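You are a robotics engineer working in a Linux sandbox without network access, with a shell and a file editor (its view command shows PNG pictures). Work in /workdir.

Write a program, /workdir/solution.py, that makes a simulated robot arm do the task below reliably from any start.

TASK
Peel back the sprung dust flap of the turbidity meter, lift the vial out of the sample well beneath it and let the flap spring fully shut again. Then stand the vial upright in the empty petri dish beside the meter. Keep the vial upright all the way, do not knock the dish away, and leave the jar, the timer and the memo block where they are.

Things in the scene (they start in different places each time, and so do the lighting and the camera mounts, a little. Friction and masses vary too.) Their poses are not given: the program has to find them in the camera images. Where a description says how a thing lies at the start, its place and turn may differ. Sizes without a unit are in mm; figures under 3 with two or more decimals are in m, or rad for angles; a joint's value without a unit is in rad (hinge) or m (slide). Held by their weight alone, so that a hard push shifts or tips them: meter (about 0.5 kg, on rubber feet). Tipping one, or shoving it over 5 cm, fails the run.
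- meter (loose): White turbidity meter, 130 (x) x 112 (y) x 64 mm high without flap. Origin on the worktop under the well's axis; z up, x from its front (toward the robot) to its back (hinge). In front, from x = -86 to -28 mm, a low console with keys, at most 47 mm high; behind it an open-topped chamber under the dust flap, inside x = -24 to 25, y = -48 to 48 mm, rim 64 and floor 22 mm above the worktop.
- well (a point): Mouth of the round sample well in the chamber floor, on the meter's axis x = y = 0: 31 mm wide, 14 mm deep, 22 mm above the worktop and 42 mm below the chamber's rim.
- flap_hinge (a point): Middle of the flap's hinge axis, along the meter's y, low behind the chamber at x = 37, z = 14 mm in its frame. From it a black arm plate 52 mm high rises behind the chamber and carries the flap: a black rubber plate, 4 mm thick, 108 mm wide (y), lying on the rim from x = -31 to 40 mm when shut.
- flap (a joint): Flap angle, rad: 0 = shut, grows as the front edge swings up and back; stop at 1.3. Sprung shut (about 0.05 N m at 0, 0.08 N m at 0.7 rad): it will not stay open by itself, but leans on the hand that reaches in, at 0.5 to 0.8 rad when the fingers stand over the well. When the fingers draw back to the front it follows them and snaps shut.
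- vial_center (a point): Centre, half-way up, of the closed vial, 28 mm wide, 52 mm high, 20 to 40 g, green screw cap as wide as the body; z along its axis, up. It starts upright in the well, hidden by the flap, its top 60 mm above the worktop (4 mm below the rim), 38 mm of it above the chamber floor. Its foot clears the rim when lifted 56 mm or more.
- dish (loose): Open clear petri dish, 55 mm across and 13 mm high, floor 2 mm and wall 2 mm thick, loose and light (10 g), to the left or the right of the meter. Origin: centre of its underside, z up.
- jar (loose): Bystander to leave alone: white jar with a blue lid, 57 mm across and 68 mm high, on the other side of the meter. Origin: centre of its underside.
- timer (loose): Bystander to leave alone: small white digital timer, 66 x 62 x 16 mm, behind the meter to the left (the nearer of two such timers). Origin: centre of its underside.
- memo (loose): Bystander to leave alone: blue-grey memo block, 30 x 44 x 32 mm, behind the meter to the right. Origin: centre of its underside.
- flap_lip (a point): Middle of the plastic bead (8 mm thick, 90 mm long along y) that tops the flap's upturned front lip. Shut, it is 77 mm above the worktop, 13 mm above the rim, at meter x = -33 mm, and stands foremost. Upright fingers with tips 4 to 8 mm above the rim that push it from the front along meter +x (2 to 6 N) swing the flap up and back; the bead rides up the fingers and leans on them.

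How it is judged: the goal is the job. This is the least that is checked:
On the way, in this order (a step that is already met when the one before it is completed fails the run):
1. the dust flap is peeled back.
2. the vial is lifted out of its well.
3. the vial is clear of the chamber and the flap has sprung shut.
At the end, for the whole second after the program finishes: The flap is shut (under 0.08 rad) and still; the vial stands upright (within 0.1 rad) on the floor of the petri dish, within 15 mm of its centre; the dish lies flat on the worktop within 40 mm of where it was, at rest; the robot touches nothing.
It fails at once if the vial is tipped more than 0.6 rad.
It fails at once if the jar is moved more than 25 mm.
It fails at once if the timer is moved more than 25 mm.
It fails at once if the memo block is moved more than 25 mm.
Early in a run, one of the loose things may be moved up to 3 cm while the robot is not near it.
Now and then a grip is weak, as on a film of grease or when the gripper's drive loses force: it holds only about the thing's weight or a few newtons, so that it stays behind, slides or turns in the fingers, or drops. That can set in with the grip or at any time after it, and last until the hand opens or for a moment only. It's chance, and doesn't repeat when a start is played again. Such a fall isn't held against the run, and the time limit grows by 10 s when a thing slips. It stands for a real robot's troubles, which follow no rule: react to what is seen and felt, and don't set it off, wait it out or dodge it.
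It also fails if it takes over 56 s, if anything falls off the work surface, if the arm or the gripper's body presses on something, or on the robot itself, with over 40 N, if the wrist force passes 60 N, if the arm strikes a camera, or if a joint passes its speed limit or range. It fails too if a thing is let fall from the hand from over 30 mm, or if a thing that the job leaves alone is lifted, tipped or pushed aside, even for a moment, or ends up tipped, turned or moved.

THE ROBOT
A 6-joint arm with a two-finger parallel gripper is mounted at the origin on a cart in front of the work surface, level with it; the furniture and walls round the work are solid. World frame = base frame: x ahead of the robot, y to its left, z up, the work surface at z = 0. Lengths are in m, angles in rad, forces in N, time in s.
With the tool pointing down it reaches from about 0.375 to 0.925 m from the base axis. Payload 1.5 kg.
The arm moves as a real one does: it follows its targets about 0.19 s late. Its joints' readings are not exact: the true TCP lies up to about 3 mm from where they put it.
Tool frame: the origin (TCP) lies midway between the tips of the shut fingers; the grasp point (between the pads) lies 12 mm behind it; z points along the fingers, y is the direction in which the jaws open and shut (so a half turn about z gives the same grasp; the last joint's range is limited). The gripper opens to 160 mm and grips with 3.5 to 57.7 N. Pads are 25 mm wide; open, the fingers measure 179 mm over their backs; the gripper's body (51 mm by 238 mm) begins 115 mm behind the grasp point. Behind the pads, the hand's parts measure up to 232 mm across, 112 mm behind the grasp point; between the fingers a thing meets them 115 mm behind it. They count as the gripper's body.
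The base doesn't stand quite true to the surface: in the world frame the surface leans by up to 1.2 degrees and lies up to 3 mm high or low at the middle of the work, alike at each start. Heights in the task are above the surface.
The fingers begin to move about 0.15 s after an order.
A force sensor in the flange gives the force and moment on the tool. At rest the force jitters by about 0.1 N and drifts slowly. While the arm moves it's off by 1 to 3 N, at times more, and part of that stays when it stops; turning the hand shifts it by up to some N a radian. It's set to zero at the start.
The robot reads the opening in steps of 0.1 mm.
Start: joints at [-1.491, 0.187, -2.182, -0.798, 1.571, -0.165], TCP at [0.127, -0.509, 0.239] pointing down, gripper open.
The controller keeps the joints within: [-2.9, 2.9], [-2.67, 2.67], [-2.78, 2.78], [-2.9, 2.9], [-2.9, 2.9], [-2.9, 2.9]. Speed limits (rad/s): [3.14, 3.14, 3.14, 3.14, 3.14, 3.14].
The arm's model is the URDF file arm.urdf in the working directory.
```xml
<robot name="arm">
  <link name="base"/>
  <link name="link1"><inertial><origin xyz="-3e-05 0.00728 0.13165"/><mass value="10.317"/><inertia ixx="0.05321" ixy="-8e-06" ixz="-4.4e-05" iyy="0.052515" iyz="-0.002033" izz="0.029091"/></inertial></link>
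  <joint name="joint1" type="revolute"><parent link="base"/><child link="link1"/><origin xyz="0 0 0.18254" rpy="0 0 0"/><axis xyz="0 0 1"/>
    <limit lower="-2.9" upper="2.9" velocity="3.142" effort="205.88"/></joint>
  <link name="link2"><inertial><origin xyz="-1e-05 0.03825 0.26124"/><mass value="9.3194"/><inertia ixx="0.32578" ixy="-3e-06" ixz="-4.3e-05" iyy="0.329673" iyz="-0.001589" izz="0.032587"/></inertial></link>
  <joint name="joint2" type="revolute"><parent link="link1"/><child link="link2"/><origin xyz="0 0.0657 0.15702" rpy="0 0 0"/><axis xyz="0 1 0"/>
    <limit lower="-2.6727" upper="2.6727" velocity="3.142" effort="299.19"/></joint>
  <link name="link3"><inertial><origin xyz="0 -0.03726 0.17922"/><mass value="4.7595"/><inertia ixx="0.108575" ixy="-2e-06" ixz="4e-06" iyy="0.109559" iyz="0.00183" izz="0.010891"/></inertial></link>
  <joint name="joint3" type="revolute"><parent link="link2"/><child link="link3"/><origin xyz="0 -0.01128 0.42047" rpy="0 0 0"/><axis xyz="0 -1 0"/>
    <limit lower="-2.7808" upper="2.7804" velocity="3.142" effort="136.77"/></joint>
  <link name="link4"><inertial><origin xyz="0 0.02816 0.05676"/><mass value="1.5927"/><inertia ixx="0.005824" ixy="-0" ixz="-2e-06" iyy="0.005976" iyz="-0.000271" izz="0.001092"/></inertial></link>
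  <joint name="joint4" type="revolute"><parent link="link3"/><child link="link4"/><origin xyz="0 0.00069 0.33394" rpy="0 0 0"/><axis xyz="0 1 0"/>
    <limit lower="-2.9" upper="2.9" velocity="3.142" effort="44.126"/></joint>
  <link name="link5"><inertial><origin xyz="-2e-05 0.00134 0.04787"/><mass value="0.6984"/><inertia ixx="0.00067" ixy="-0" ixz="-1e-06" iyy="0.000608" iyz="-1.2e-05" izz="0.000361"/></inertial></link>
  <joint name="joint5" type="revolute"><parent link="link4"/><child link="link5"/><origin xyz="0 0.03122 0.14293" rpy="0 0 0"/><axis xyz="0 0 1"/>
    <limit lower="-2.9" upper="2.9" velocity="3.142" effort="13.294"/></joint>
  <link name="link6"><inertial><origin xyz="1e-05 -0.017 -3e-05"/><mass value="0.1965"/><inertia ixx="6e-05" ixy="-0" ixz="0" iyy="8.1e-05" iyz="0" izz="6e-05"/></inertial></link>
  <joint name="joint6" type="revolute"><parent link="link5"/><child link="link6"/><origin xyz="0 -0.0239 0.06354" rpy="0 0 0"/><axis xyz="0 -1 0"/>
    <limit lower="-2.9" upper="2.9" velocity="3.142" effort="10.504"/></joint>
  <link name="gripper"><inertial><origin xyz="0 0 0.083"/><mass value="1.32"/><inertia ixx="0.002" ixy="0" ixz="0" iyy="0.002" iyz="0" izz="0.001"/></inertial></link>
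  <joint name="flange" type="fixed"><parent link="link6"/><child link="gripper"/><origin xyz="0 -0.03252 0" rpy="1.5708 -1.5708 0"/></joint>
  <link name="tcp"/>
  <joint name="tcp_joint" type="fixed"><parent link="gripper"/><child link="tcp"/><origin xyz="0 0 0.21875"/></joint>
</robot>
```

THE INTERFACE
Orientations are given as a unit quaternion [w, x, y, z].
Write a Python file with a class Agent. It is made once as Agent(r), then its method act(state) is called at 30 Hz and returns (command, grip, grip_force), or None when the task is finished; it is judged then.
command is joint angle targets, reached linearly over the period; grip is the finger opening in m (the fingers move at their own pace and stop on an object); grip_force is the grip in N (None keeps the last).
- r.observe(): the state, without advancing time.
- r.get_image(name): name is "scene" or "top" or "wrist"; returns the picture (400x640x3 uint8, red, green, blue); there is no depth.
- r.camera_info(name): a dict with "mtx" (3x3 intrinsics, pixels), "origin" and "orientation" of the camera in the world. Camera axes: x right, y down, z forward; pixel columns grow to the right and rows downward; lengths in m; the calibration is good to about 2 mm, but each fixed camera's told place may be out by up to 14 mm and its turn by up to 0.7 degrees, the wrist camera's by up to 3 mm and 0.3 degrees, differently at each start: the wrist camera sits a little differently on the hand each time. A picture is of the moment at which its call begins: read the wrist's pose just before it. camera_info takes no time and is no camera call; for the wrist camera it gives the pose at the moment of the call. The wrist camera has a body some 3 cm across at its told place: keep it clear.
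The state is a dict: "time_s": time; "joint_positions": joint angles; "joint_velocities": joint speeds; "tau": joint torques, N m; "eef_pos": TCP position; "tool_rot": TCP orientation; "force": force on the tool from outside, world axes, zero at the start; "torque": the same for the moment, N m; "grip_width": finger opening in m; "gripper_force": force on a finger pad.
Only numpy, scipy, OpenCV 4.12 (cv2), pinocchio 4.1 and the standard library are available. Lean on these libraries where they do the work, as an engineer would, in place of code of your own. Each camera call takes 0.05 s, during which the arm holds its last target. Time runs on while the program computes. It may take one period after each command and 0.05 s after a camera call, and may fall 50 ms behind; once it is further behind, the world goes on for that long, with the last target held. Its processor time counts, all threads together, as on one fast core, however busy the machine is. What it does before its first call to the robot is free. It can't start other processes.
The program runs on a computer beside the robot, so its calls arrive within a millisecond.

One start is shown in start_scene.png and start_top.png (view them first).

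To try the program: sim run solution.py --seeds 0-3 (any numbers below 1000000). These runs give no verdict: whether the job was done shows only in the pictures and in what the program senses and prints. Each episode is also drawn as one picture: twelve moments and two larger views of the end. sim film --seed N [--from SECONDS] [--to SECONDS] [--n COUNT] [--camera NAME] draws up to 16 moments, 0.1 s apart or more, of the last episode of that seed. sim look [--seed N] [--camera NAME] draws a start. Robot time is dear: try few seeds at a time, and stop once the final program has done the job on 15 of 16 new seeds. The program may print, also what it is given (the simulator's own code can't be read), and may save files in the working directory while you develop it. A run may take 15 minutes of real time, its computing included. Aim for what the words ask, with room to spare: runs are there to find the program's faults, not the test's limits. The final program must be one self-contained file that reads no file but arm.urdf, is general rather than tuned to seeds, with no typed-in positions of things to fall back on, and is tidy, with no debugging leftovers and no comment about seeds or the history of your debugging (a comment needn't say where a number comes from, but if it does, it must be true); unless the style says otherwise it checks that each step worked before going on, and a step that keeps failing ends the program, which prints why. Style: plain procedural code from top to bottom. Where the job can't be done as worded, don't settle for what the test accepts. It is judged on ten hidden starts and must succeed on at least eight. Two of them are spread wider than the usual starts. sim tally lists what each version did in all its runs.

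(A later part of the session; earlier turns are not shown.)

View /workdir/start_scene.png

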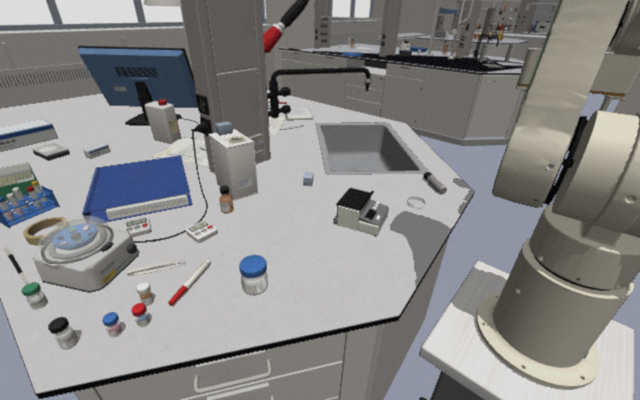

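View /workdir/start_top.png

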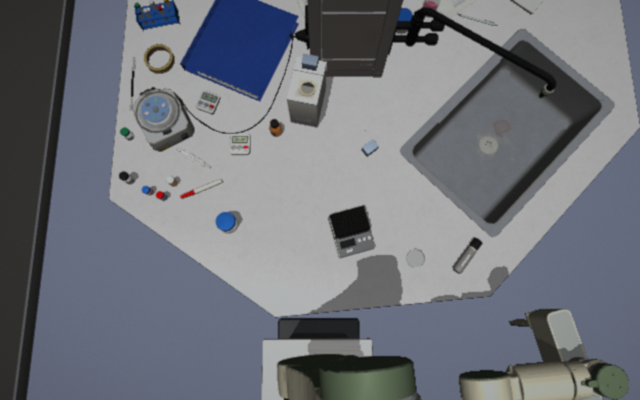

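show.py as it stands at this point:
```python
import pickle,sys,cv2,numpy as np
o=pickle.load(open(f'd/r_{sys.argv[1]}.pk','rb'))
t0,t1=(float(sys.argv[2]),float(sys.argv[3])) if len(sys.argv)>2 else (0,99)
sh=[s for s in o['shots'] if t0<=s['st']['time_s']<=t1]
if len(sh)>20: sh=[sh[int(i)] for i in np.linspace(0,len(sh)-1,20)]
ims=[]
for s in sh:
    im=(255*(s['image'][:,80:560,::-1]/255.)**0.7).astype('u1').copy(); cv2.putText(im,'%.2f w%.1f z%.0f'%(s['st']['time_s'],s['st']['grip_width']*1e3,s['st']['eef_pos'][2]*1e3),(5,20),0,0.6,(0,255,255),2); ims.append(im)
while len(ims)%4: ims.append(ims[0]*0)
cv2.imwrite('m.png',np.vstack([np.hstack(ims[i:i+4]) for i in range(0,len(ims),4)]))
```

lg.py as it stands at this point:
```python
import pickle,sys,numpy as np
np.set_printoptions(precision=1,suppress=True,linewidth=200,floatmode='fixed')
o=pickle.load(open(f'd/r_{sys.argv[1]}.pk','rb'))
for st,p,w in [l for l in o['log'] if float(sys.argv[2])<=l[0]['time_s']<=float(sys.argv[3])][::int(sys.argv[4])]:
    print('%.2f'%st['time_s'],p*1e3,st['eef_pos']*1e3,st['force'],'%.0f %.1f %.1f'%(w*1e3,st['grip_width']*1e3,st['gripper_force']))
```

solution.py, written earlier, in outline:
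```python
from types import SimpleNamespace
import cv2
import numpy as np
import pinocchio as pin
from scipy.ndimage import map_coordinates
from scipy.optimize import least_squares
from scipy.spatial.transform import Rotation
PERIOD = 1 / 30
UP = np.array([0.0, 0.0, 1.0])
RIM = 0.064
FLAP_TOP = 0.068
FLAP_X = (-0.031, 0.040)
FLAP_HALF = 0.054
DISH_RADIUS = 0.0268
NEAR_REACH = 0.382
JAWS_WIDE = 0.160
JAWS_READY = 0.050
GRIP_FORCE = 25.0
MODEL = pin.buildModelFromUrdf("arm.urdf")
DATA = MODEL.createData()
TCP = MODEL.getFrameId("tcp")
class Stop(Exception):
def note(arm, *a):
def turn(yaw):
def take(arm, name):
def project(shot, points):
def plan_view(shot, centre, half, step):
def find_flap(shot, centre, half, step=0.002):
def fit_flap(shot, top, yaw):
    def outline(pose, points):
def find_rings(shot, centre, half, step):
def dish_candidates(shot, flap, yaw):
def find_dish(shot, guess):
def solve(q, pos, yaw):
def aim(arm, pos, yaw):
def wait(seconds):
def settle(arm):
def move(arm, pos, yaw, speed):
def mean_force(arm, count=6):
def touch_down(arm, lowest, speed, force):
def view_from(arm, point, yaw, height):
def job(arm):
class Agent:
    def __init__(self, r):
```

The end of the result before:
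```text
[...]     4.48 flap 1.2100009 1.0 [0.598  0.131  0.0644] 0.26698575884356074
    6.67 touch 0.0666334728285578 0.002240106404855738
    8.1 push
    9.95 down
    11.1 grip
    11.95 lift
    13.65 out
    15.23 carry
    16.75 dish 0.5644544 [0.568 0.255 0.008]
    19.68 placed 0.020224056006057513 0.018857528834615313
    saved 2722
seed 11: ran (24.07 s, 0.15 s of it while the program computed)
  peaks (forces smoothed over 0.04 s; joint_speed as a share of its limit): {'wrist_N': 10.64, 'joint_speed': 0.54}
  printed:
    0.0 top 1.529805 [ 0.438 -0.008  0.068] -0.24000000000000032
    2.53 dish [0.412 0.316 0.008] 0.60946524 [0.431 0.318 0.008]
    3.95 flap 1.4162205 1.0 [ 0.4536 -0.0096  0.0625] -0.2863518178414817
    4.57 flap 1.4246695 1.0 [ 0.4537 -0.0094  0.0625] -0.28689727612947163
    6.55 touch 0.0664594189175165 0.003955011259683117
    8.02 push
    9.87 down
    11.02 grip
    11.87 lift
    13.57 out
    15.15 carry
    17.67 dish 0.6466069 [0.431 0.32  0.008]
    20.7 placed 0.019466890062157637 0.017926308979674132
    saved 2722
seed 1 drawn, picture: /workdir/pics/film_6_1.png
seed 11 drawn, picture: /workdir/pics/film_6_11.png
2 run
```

```bash
cd /workdir; sed -i 's/k = "%d" % .*/k = "%04d" % (abs(_shots[0]["origin"] @ [1, 3, 7]) * 1e5 % 10000)/' tail.py; python3 show.py 2722; python3 lg.py 2722 5.4 15.3 3;  python3 lg.py 2722 19.5 22 2
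```

View /workdir/m.png

View /workdir/pics/film_6_11.png

```text
5.42 [461.4 -11.7  70.5] [459.1 -10.8  71.3] [ 1.5  0.8 -0.4] 50 51.0 0.0
5.52 [461.4 -11.7  70.5] [460.3 -11.2  70.7] [1.9 0.9 0.3] 50 50.1 0.0
5.62 [461.4 -11.7  70.5] [461.3 -11.5  71.1] [ 1.8  0.9 -0.0] 50 50.0 0.0
5.72 [461.4 -11.7  70.5] [461.5 -11.6  71.1] [ 1.7  0.5 -0.1] 50 50.0 0.0
5.82 [461.4 -11.7  70.2] [461.5 -11.6  70.9] [1.5 0.7 0.3] 50 50.0 0.0
5.92 [461.4 -11.7  69.4] [461.5 -11.7  70.8] [1.9 0.4 0.1] 50 50.0 0.0
6.02 [461.4 -11.7  68.6] [461.5 -11.7  70.4] [1.8 0.5 0.0] 50 50.0 0.0
6.12 [461.4 -11.7  67.8] [461.4 -11.7  69.6] [1.6 0.5 0.2] 50 50.0 0.0
6.22 [461.4 -11.7  67.0] [461.4 -11.7  68.7] [1.6 0.6 0.4] 50 50.0 0.0
6.32 [461.4 -11.7  66.2] [461.4 -11.7  67.9] [1.5 0.7 0.2] 50 50.0 0.0
6.42 [461.4 -11.7  65.4] [461.5 -11.7  67.1] [1.9 1.0 0.2] 50 50.0 0.0
6.52 [461.4 -11.7  66.5] [461.6 -11.8  66.5] [0.3 1.4 4.1] 50 50.0 1.8
6.62 [459.9 -11.3  77.0] [461.7 -11.9  66.2] [-3.9  2.7 11.5] 50 50.0 5.7
6.72 [457.7 -10.6  92.1] [460.9 -11.7  67.1] [ 3.0  0.5 -2.1] 50 50.0 0.0
6.82 [453.4  -9.2  93.5] [458.9 -11.1  76.2] [ 1.7  2.5 -1.8] 50 50.0 0.0
6.92 [434.9  -3.2  93.5] [460.0 -11.3  89.0] [3.6 0.5 1.5] 50 50.0 0.0
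7.02 [411.6   3.5  93.5] [453.3  -9.6  93.4] [ 3.4 -0.2  0.8] 50 50.0 0.0
7.12 [397.2   7.3  93.5] [435.3  -4.2  93.2] [ 2.8  0.5 -0.3] 50 50.0 0.0
7.22 [396.1   7.5  88.8] [414.5   1.8  92.5] [ 1.0  0.8 -0.6] 50 50.0 0.0
7.32 [396.1   7.5  73.2] [401.9   5.5  92.4] [0.0 0.6 0.4] 50 50.0 0.0
7.42 [396.1   7.5  68.5] [400.3   6.2  88.0] [1.6 0.5 1.7] 50 50.0 0.0
7.52 [396.1   7.5  68.5] [397.4   6.5  75.9] [ 1.1  0.6 -1.1] 50 50.0 0.0
7.62 [396.1   7.5  68.5] [395.7   7.0  69.4] [ 1.7  0.7 -0.8] 50 50.0 0.0
7.72 [396.1   7.5  68.5] [396.5   7.0  68.9] [2.0 1.0 0.3] 50 50.0 0.0
7.82 [396.1   7.5  68.5] [397.0   7.1  69.4] [1.8 0.6 0.0] 50 50.0 0.0
7.92 [396.1   7.5  68.5] [396.9   7.3  69.4] [ 1.8  0.5 -0.2] 50 50.0 0.0
8.02 [396.2   7.5  68.5] [396.7   7.4  69.1] [1.7 0.6 0.0] 50 50.0 0.0
8.17 [397.3   7.3  68.5] [396.4   7.5  68.8] [2.1 0.6 0.1] 50 50.0 0.0
8.27 [399.5   6.7  68.5] [396.4   7.5  68.7] [1.9 0.7 0.1] 50 50.0 0.0
8.37 [402.9   5.8  68.5] [396.5   7.5  68.0] [ 1.6  0.4 -0.1] 50 50.0 0.0
8.47 [407.2   4.7  68.5] [398.9   7.0  67.9] [1.7 1.1 0.0] 50 50.0 0.0
8.57 [412.3   3.3  68.5] [402.5   6.3  68.1] [ 1.3  0.6 -0.2] 50 50.0 0.0
8.67 [417.9   1.7  68.5] [406.8   5.3  68.3] [1.1 0.8 0.1] 50 50.0 0.0
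8.77 [423.9  -0.0  68.5] [410.4   4.5  67.8] [-3.3  2.4  2.7] 50 50.0 2.1
8.87 [430.0  -1.8  68.5] [417.0   2.4  68.3] [-0.3  1.4  2.0] 50 50.0 1.1
8.97 [435.9  -3.6  68.5] [423.6   0.3  68.5] [-0.0  1.3  0.6] 50 50.0 0.7
9.07 [441.4  -5.3  68.5] [429.5  -1.6  68.4] [-0.0  0.9  1.0] 50 50.0 0.6
9.17 [446.2  -6.9  68.5] [435.2  -3.4  68.4] [0.5 0.9 0.8] 50 50.0 0.6
9.27 [450.2  -8.2  68.5] [440.6  -5.1  68.4] [0.5 0.8 0.3] 50 50.0 0.5
9.37 [453.2  -9.2  68.5] [445.4  -6.7  68.4] [0.2 1.2 0.9] 50 50.0 0.6
9.47 [455.0  -9.8  68.5] [449.3  -7.9  68.4] [0.1 1.3 0.9] 50 50.0 0.7
9.57 [455.6 -10.0  68.5] [452.3  -8.9  68.4] [0.1 1.0 1.2] 50 50.0 0.7
9.67 [455.6 -10.0  68.5] [454.3  -9.6  68.4] [0.5 1.2 1.4] 50 50.0 0.7
9.77 [455.6 -10.0  68.5] [455.0  -9.8  68.4] [0.2 1.7 1.6] 50 50.0 0.6
9.87 [455.6 -10.0  68.3] [455.2  -9.9  68.4] [0.5 1.7 1.6] 50 50.0 0.6
10.02 [455.6 -10.0  65.9] [455.4  -9.9  68.4] [0.1 1.4 1.5] 50 50.0 0.6
10.12 [455.6 -10.0  60.8] [455.6 -10.0  68.2] [0.3 1.5 2.1] 50 50.0 0.6
10.22 [455.6 -10.0  53.9] [456.1 -10.1  66.1] [1.0 0.9 1.9] 50 50.0 0.6
10.32 [455.6 -10.0  46.1] [456.0 -10.1  61.1] [1.2 1.0 1.7] 50 50.0 0.6
10.42 [455.6 -10.0  38.5] [455.8 -10.1  54.1] [0.3 1.5 1.6] 50 50.0 0.6
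10.52 [455.6 -10.0  32.2] [455.6 -10.0  46.3] [1.3 1.5 1.2] 50 50.0 0.6
10.62 [455.6 -10.0  27.9] [455.4 -10.0  38.8] [0.5 0.7 1.3] 50 50.0 0.6
10.72 [455.6 -10.0  26.5] [455.2 -10.0  32.6] [0.8 1.0 1.1] 50 50.0 0.6
10.82 [455.6 -10.0  26.5] [455.2 -10.0  28.5] [0.6 0.9 1.0] 50 50.0 0.6
10.92 [455.6 -10.0  26.5] [455.4 -10.0  27.1] [0.6 0.8 1.0] 50 50.0 0.6
11.02 [455.6 -10.0  26.5] [455.9 -10.1  27.0] [0.5 0.6 1.4] 0 50.0 0.6
11.17 [455.6 -10.0  26.5] [456.0 -10.1  27.0] [0.6 0.7 1.4] 0 50.0 0.6
11.27 [455.6 -10.0  26.5] [455.8 -10.0  26.7] [1.3 1.1 0.1] 0 45.6 0.4
11.37 [455.6 -10.0  26.5] [455.7 -10.0  26.6] [1.1 0.7 0.4] 0 27.9 0.7
11.47 [455.6 -10.0  26.5] [455.7 -10.0  26.6] [1.0 0.8 0.7] 0 25.6 25.8
11.57 [455.6 -10.0  26.5] [455.7 -10.1  26.6] [0.8 0.9 1.3] 0 25.6 25.8
11.67 [455.6 -10.0  26.5] [455.7 -10.1  26.5] [0.9 0.9 1.0] 0 25.6 25.8
11.77 [455.6 -10.0  26.5] [455.7 -10.1  26.5] [0.8 0.7 1.6] 0 25.6 25.8
11.87 [455.6 -10.0  26.7] [455.7 -10.1  26.6] [0.5 1.0 1.6] 0 25.6 25.9
12.02 [455.6 -10.0  29.8] [455.7 -10.1  26.5] [0.9 0.9 1.7] 0 25.6 25.9
12.12 [455.6 -10.0  36.0] [455.5 -10.1  26.7] [ 1.5  0.8 -1.1] 0 25.6 25.4
12.22 [455.6 -10.0  43.8] [455.2 -10.0  29.4] [ 1.1  0.8 -1.5] 0 25.6 25.3
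12.32 [455.6 -10.0  51.2] [455.5 -10.1  35.7] [ 1.5  0.9 -2.0] 0 25.6 25.3
12.42 [455.6 -10.0  56.5] [455.8 -10.1  43.5] [ 1.2  0.9 -1.4] 0 25.6 25.3
12.52 [455.6 -10.0  58.5] [456.2 -10.2  50.9] [ 0.8  0.9 -1.3] 0 25.6 25.3
12.67 [455.6 -10.0  60.3] [456.4 -10.2  57.5] [ 0.9  0.7 -1.8] 0 25.6 25.3
12.77 [455.6 -10.0  65.5] [455.6 -10.1  58.3] [ 1.6  0.8 -1.9] 0 25.6 25.3
12.87 [455.6 -10.0  72.8] [454.7  -9.9  59.9] [ 1.4  0.9 -2.0] 0 25.6 25.3
12.97 [455.6 -10.0  80.7] [454.7  -9.9  64.8] [ 1.5  1.0 -2.2] 0 25.6 25.3
13.07 [455.6 -10.0  87.5] [454.8  -9.9  72.1] [ 0.7  1.0 -1.3] 0 25.6 25.3
13.17 [455.6 -10.0  91.6] [454.7  -9.9  79.8] [ 1.2  0.9 -0.8] 0 25.6 25.3
13.27 [455.6 -10.0  92.5] [455.3  -9.9  86.7] [ 0.9  0.7 -0.8] 0 25.6 25.3
13.37 [455.6 -10.0  92.5] [455.8 -10.1  90.9] [ 1.1  1.1 -1.2] 0 25.6 25.3
13.47 [455.6 -10.0  92.5] [455.5 -10.0  92.0] [ 1.0  1.3 -1.3] 0 25.6 25.3
13.57 [455.5 -10.0  92.5] [455.1  -9.9  91.8] [ 1.1  1.2 -1.2] 0 25.6 25.3
13.72 [454.0  -9.4  92.5] [455.2  -9.9  91.9] [ 1.2  0.9 -1.5] 0 25.6 25.3
13.82 [450.6  -8.3  92.5] [455.3 -10.0  92.1] [ 1.0  0.9 -1.5] 0 25.6 25.3
13.92 [445.8  -6.7  92.5] [454.2  -9.7  92.4] [ 1.7  1.1 -1.1] 0 25.6 25.2
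14.02 [439.6  -4.7  92.5] [450.8  -8.8  92.5] [ 2.0  1.1 -0.4] 0 25.6 24.9
14.12 [432.5  -2.6  92.5] [445.9  -7.1  92.5] [ 1.7  0.9 -0.5] 0 25.6 25.2
14.22 [425.0  -0.3  92.5] [440.0  -5.1  92.6] [ 1.5  0.8 -0.8] 0 25.6 25.2
14.32 [417.5   1.9  92.5] [433.2  -2.8  92.6] [ 1.8  0.9 -1.1] 0 25.6 25.2
14.42 [410.4   3.9  92.5] [425.8  -0.6  92.6] [ 1.4  0.9 -0.7] 0 25.6 25.1
14.52 [404.2   5.5  92.5] [418.7   1.6  92.9] [ 1.7  0.5 -0.7] 0 25.6 24.9
14.62 [399.3   6.8  92.5] [411.8   3.5  93.0] [ 1.8  1.1 -0.7] 0 25.6 24.9
14.72 [395.9   7.7  92.5] [405.6   5.2  92.8] [ 1.8  1.4 -0.4] 0 25.6 24.9
14.82 [394.3   8.1  92.5] [400.9   6.4  92.8] [ 2.1  1.1 -0.1] 0 25.6 24.9
14.92 [394.2   8.1  92.5] [397.2   7.3  92.6] [2.3 1.0 0.1] 0 25.6 24.9
15.02 [394.2   8.1  92.5] [395.4   7.8  92.5] [ 2.0  0.6 -0.2] 0 25.6 24.9
15.12 [394.2   8.1  92.5] [395.0   7.9  92.6] [ 2.1  0.8 -0.1] 0 25.6 24.9
15.27 [396.3  12.7  92.5] [394.6   8.0  92.6] [ 2.0  1.0 -0.2] 0 25.6 24.9
19.50 [432.9 319.4  25.4] [432.9 319.4  27.0] [ 2.0  1.0 -0.1] 0 25.6 24.9
19.57 [432.9 319.4  24.9] [432.9 319.4  26.5] [ 1.7  0.9 -0.0] 0 25.6 24.9
19.63 [432.9 319.4  24.3] [432.9 319.4  26.0] [ 2.0  0.9 -0.1] 0 25.6 24.9
19.70 [432.9 319.4  23.8] [432.9 319.4  25.5] [ 2.1  0.7 -0.3] 0 25.6 24.9
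19.77 [432.9 319.4  23.3] [432.9 319.4  24.9] [2.1 0.9 0.1] 0 25.6 24.9
19.83 [432.9 319.4  22.7] [432.9 319.4  24.4] [ 1.8  0.7 -0.1] 0 25.6 24.9
19.90 [432.9 319.4  22.2] [432.9 319.4  23.9] [1.9 0.3 0.1] 0 25.6 24.9
19.97 [432.9 319.4  21.7] [432.9 319.4  23.3] [ 2.0  0.6 -0.2] 0 25.6 24.9
20.03 [432.9 319.4  21.1] [432.9 319.4  22.8] [ 2.0  0.3 -0.2] 0 25.6 24.9
20.10 [432.9 319.4  20.6] [432.9 319.4  22.3] [ 1.9  0.5 -0.2] 0 25.6 24.9
20.17 [432.9 319.4  20.1] [432.9 319.4  21.7] [ 1.9  0.6 -0.2] 0 25.6 24.9
20.23 [432.9 319.4  19.5] [432.9 319.5  21.2] [2.0 0.7 0.0] 0 25.6 24.9
20.30 [432.9 319.4  19.0] [432.9 319.5  20.7] [ 1.8  0.7 -0.2] 0 25.6 24.9
20.37 [432.9 319.4  18.5] [432.9 319.4  20.1] [ 1.9  0.8 -0.1] 0 25.6 24.9
20.43 [432.9 319.4  17.9] [432.9 319.5  19.6] [ 1.9  0.6 -0.3] 0 25.6 24.9
20.50 [432.9 319.4  17.4] [432.9 319.4  19.1] [ 1.6  0.8 -0.1] 0 25.6 24.9
20.57 [432.9 319.4  16.9] [432.9 319.5  18.5] [2.0 0.8 0.0] 0 25.6 24.9
20.63 [432.9 319.4  16.3] [432.9 319.5  18.0] [1.9 0.3 0.2] 0 25.6 24.9
20.70 [432.9 319.4  17.9] [433.3 319.6  17.9] [ 0.6 -0.1  3.9] 0 25.6 25.0
20.77 [432.9 319.4  17.9] [433.6 319.7  17.9] [-0.7 -0.6  7.8] 0 25.6 25.0
20.83 [432.9 319.4  17.9] [433.6 319.8  17.9] [-0.1 -0.2  6.7] 0 25.6 25.0
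20.90 [432.9 319.4  17.9] [433.6 319.8  17.9] [-0.1 -0.1  4.9] 50 25.6 25.0
20.97 [432.9 319.4  17.9] [433.5 319.8  17.9] [0.5 0.4 3.9] 50 25.6 25.0
21.03 [432.9 319.4  17.9] [433.5 319.7  17.9] [1.1 0.5 3.6] 50 25.6 25.0
21.10 [432.9 319.4  17.9] [433.2 319.6  17.7] [1.6 0.9 0.0] 50 30.0 0.0
21.17 [432.9 319.4  17.9] [432.6 319.3  17.3] [1.4 0.8 0.2] 50 41.2 0.0
21.23 [432.9 319.4  17.9] [432.9 319.5  17.6] [1.8 1.3 0.8] 50 47.8 0.0
21.30 [432.9 319.4  17.9] [432.9 319.4  17.6] [1.9 0.9 0.4] 50 49.5 0.0
21.37 [432.9 319.4  17.9] [433.0 319.5  17.8] [1.8 0.8 0.4] 50 49.9 0.0
21.43 [432.9 319.4  17.9] [433.0 319.5  17.8] [1.8 0.9 0.5] 50 50.0 0.0
21.50 [432.9 319.4  18.7] [433.1 319.5  17.9] [1.9 1.0 0.3] 50 50.0 0.0
21.62 [432.9 319.4  24.7] [433.1 319.5  17.9] [1.7 0.8 0.1] 50 50.0 0.0
21.68 [432.9 319.4  35.7] [432.9 319.4  18.1] [ 1.8  1.1 -0.3] 50 50.0 0.0
21.75 [432.9 319.4  50.1] [431.9 318.8  19.6] [ 1.8  0.9 -1.3] 50 50.0 0.0
21.82 [432.9 319.4  65.7] [431.2 318.5  25.2] [ 0.5  0.7 -1.8] 50 50.0 0.0
21.88 [432.9 319.4  80.1] [431.4 318.6  35.3] [ 1.7  1.3 -1.2] 50 50.0 0.0
21.95 [432.9 319.4  91.2] [432.0 318.9  48.7] [ 1.3  0.9 -0.6] 50 50.0 0.0
```

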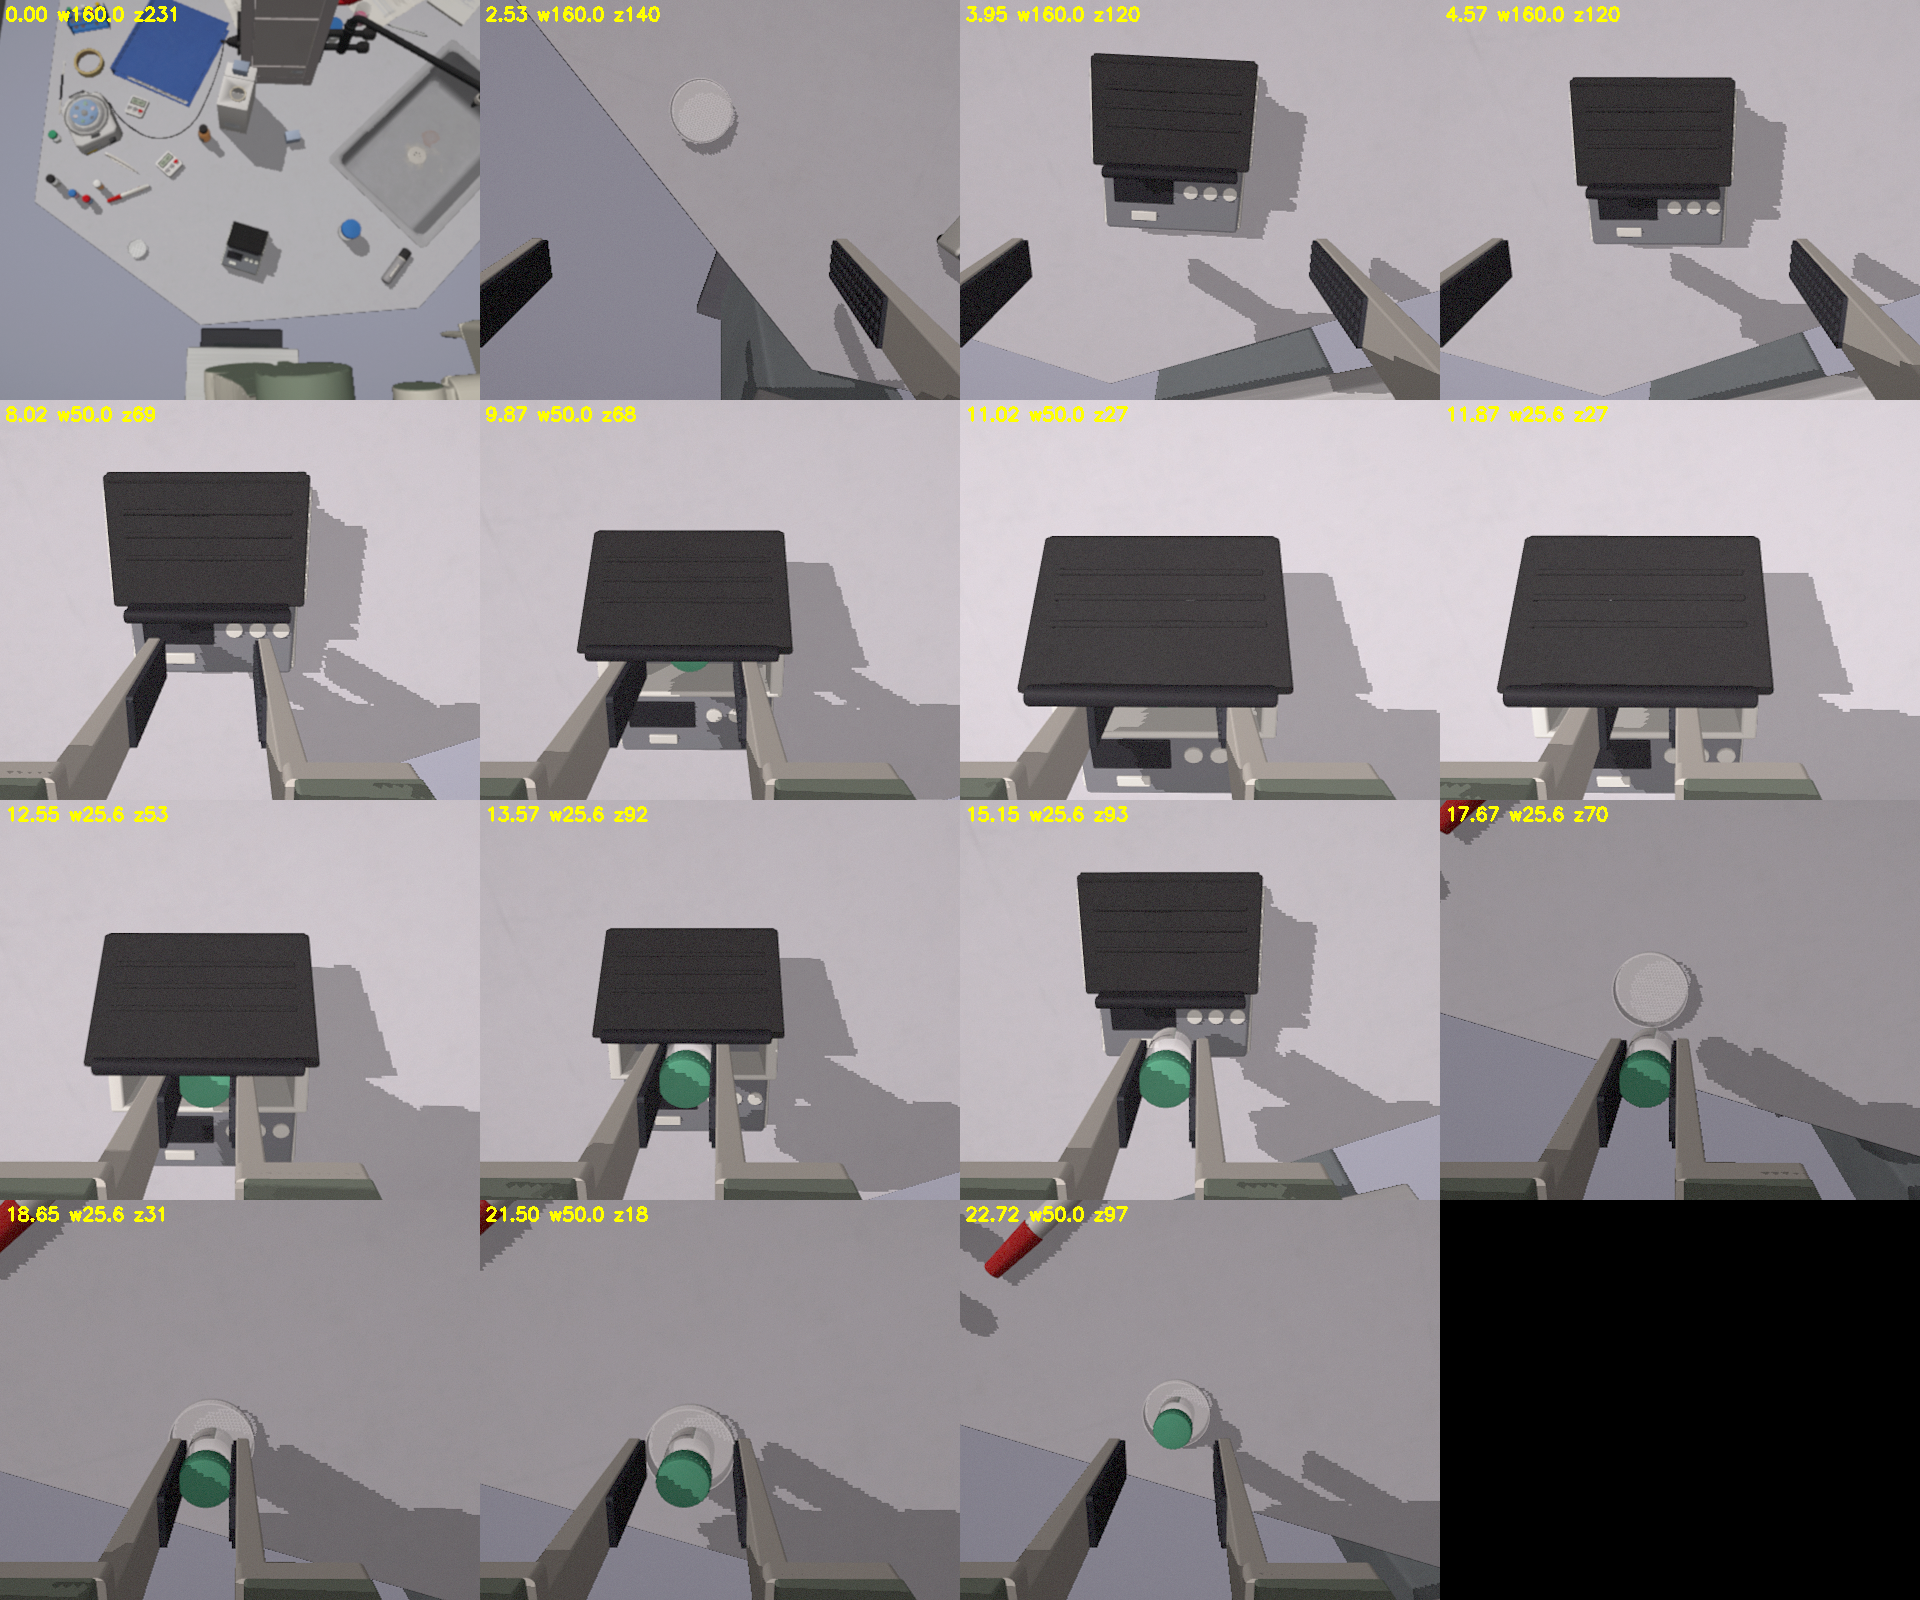

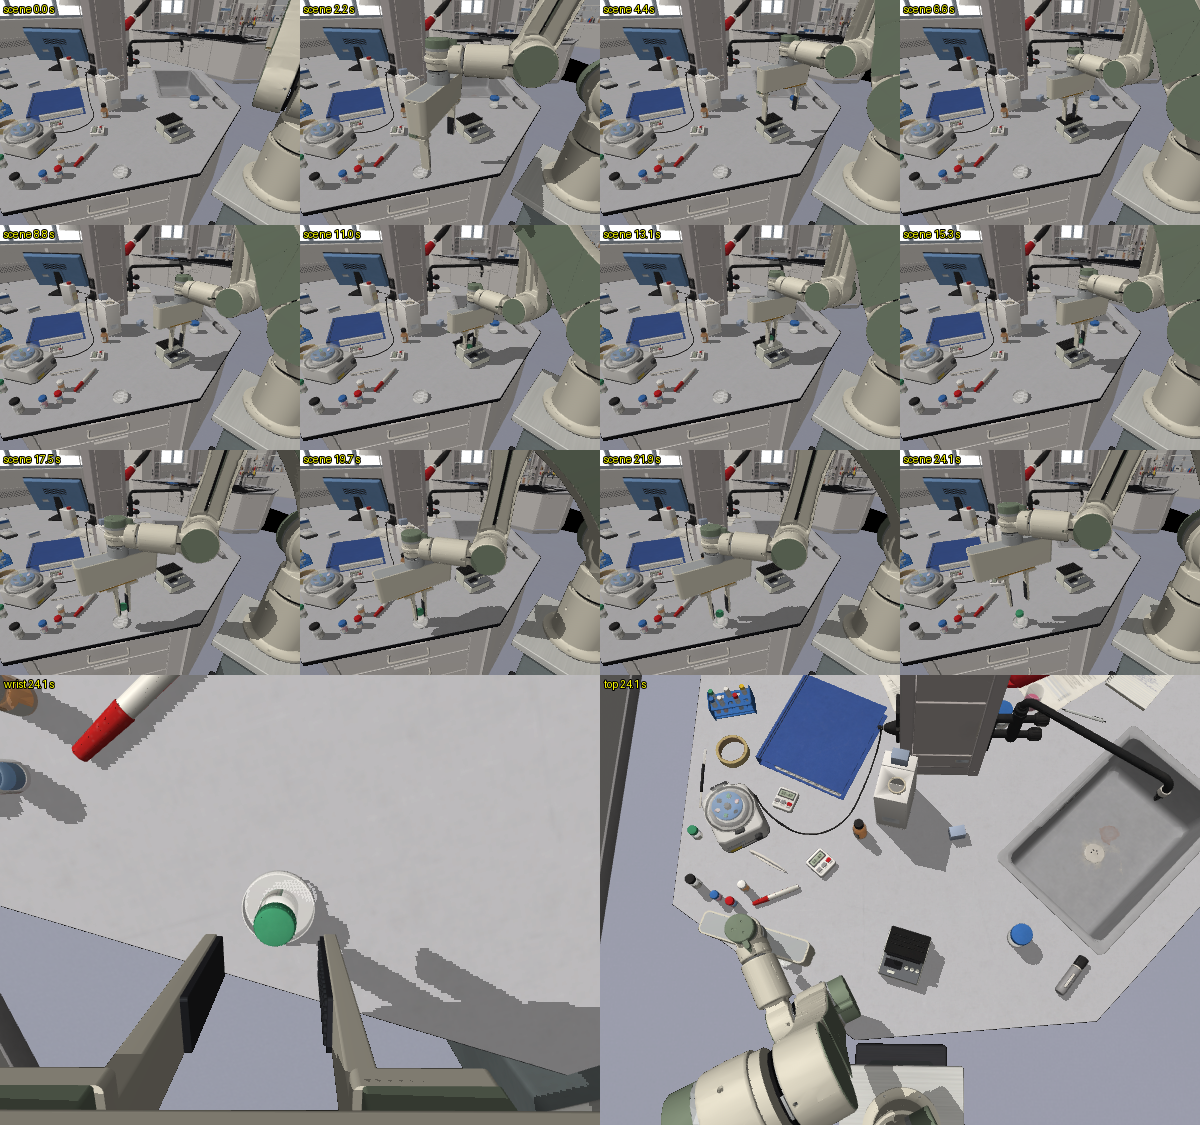

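```bash
cd /workdir; cat > t4.py <<'E'
from solution import *
import pickle
o=pickle.load(open('d/r_2722.pk','rb'))
ims=[]
for s in o['shots'][4:]:
    b=cv2.blur(s['image'],(3,3)).astype(np.float32)
    m=(b[...,1]>1.4*b[...,0]+8)&(b[...,1]>1.1*b[...,2])
    r,c=np.nonzero(m)
    print(round(s['st']['time_s'],2),m.sum(), *( (np.percentile(b[m],[10,50,90],axis=0).round().tolist(),r.min(),r.max(),c.min(),c.max()) if m.any() else ()))
    im=s['image'][190:330,215:355,::-1]; ims.append(cv2.resize((255*(im/255.)**0.7).astype('u1'),None,fx=3.4,fy=3.4,interpolation=cv2.INTER_NEAREST))
cv2.imwrite('m.png',np.vstack([np.hstack([ims[i] for i in r]) for r in ([1,4,5,6],[7,8,9,10])]))
E
python3 t4.py
```

View /workdir/m.png

```text
8.02 0
9.87 279 [[27.0, 49.0, 38.0], [38.0, 85.0, 62.0], [43.0, 88.0, 65.0]] 261 271 272 307
11.02 0
11.87 0
12.55 1378 [[38.0, 85.0, 62.0], [41.0, 90.0, 66.0], [52.0, 101.0, 76.0]] 275 306 259 309
13.57 2423 [[30.0, 67.0, 49.0], [36.0, 80.0, 58.0], [57.0, 128.0, 93.0]] 251 307 259 309
15.15 2373 [[34.0, 75.0, 55.0], [39.0, 86.0, 62.0], [61.0, 136.0, 99.0]] 251 306 259 309
17.67 2371 [[20.0, 50.0, 36.0], [24.0, 57.0, 41.0], [40.0, 93.0, 67.0]] 251 306 259 309
18.65 2364 [[20.0, 50.0, 36.0], [23.0, 57.0, 40.0], [39.0, 92.0, 66.0]] 251 306 259 309
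21.5 2410 [[20.0, 53.0, 37.0], [32.0, 74.0, 53.0], [41.0, 96.0, 69.0]] 251 306 257 310
22.72 1178 [[31.0, 71.0, 51.0], [40.0, 93.0, 67.0], [43.0, 99.0, 71.0]] 210 248 273 311
```

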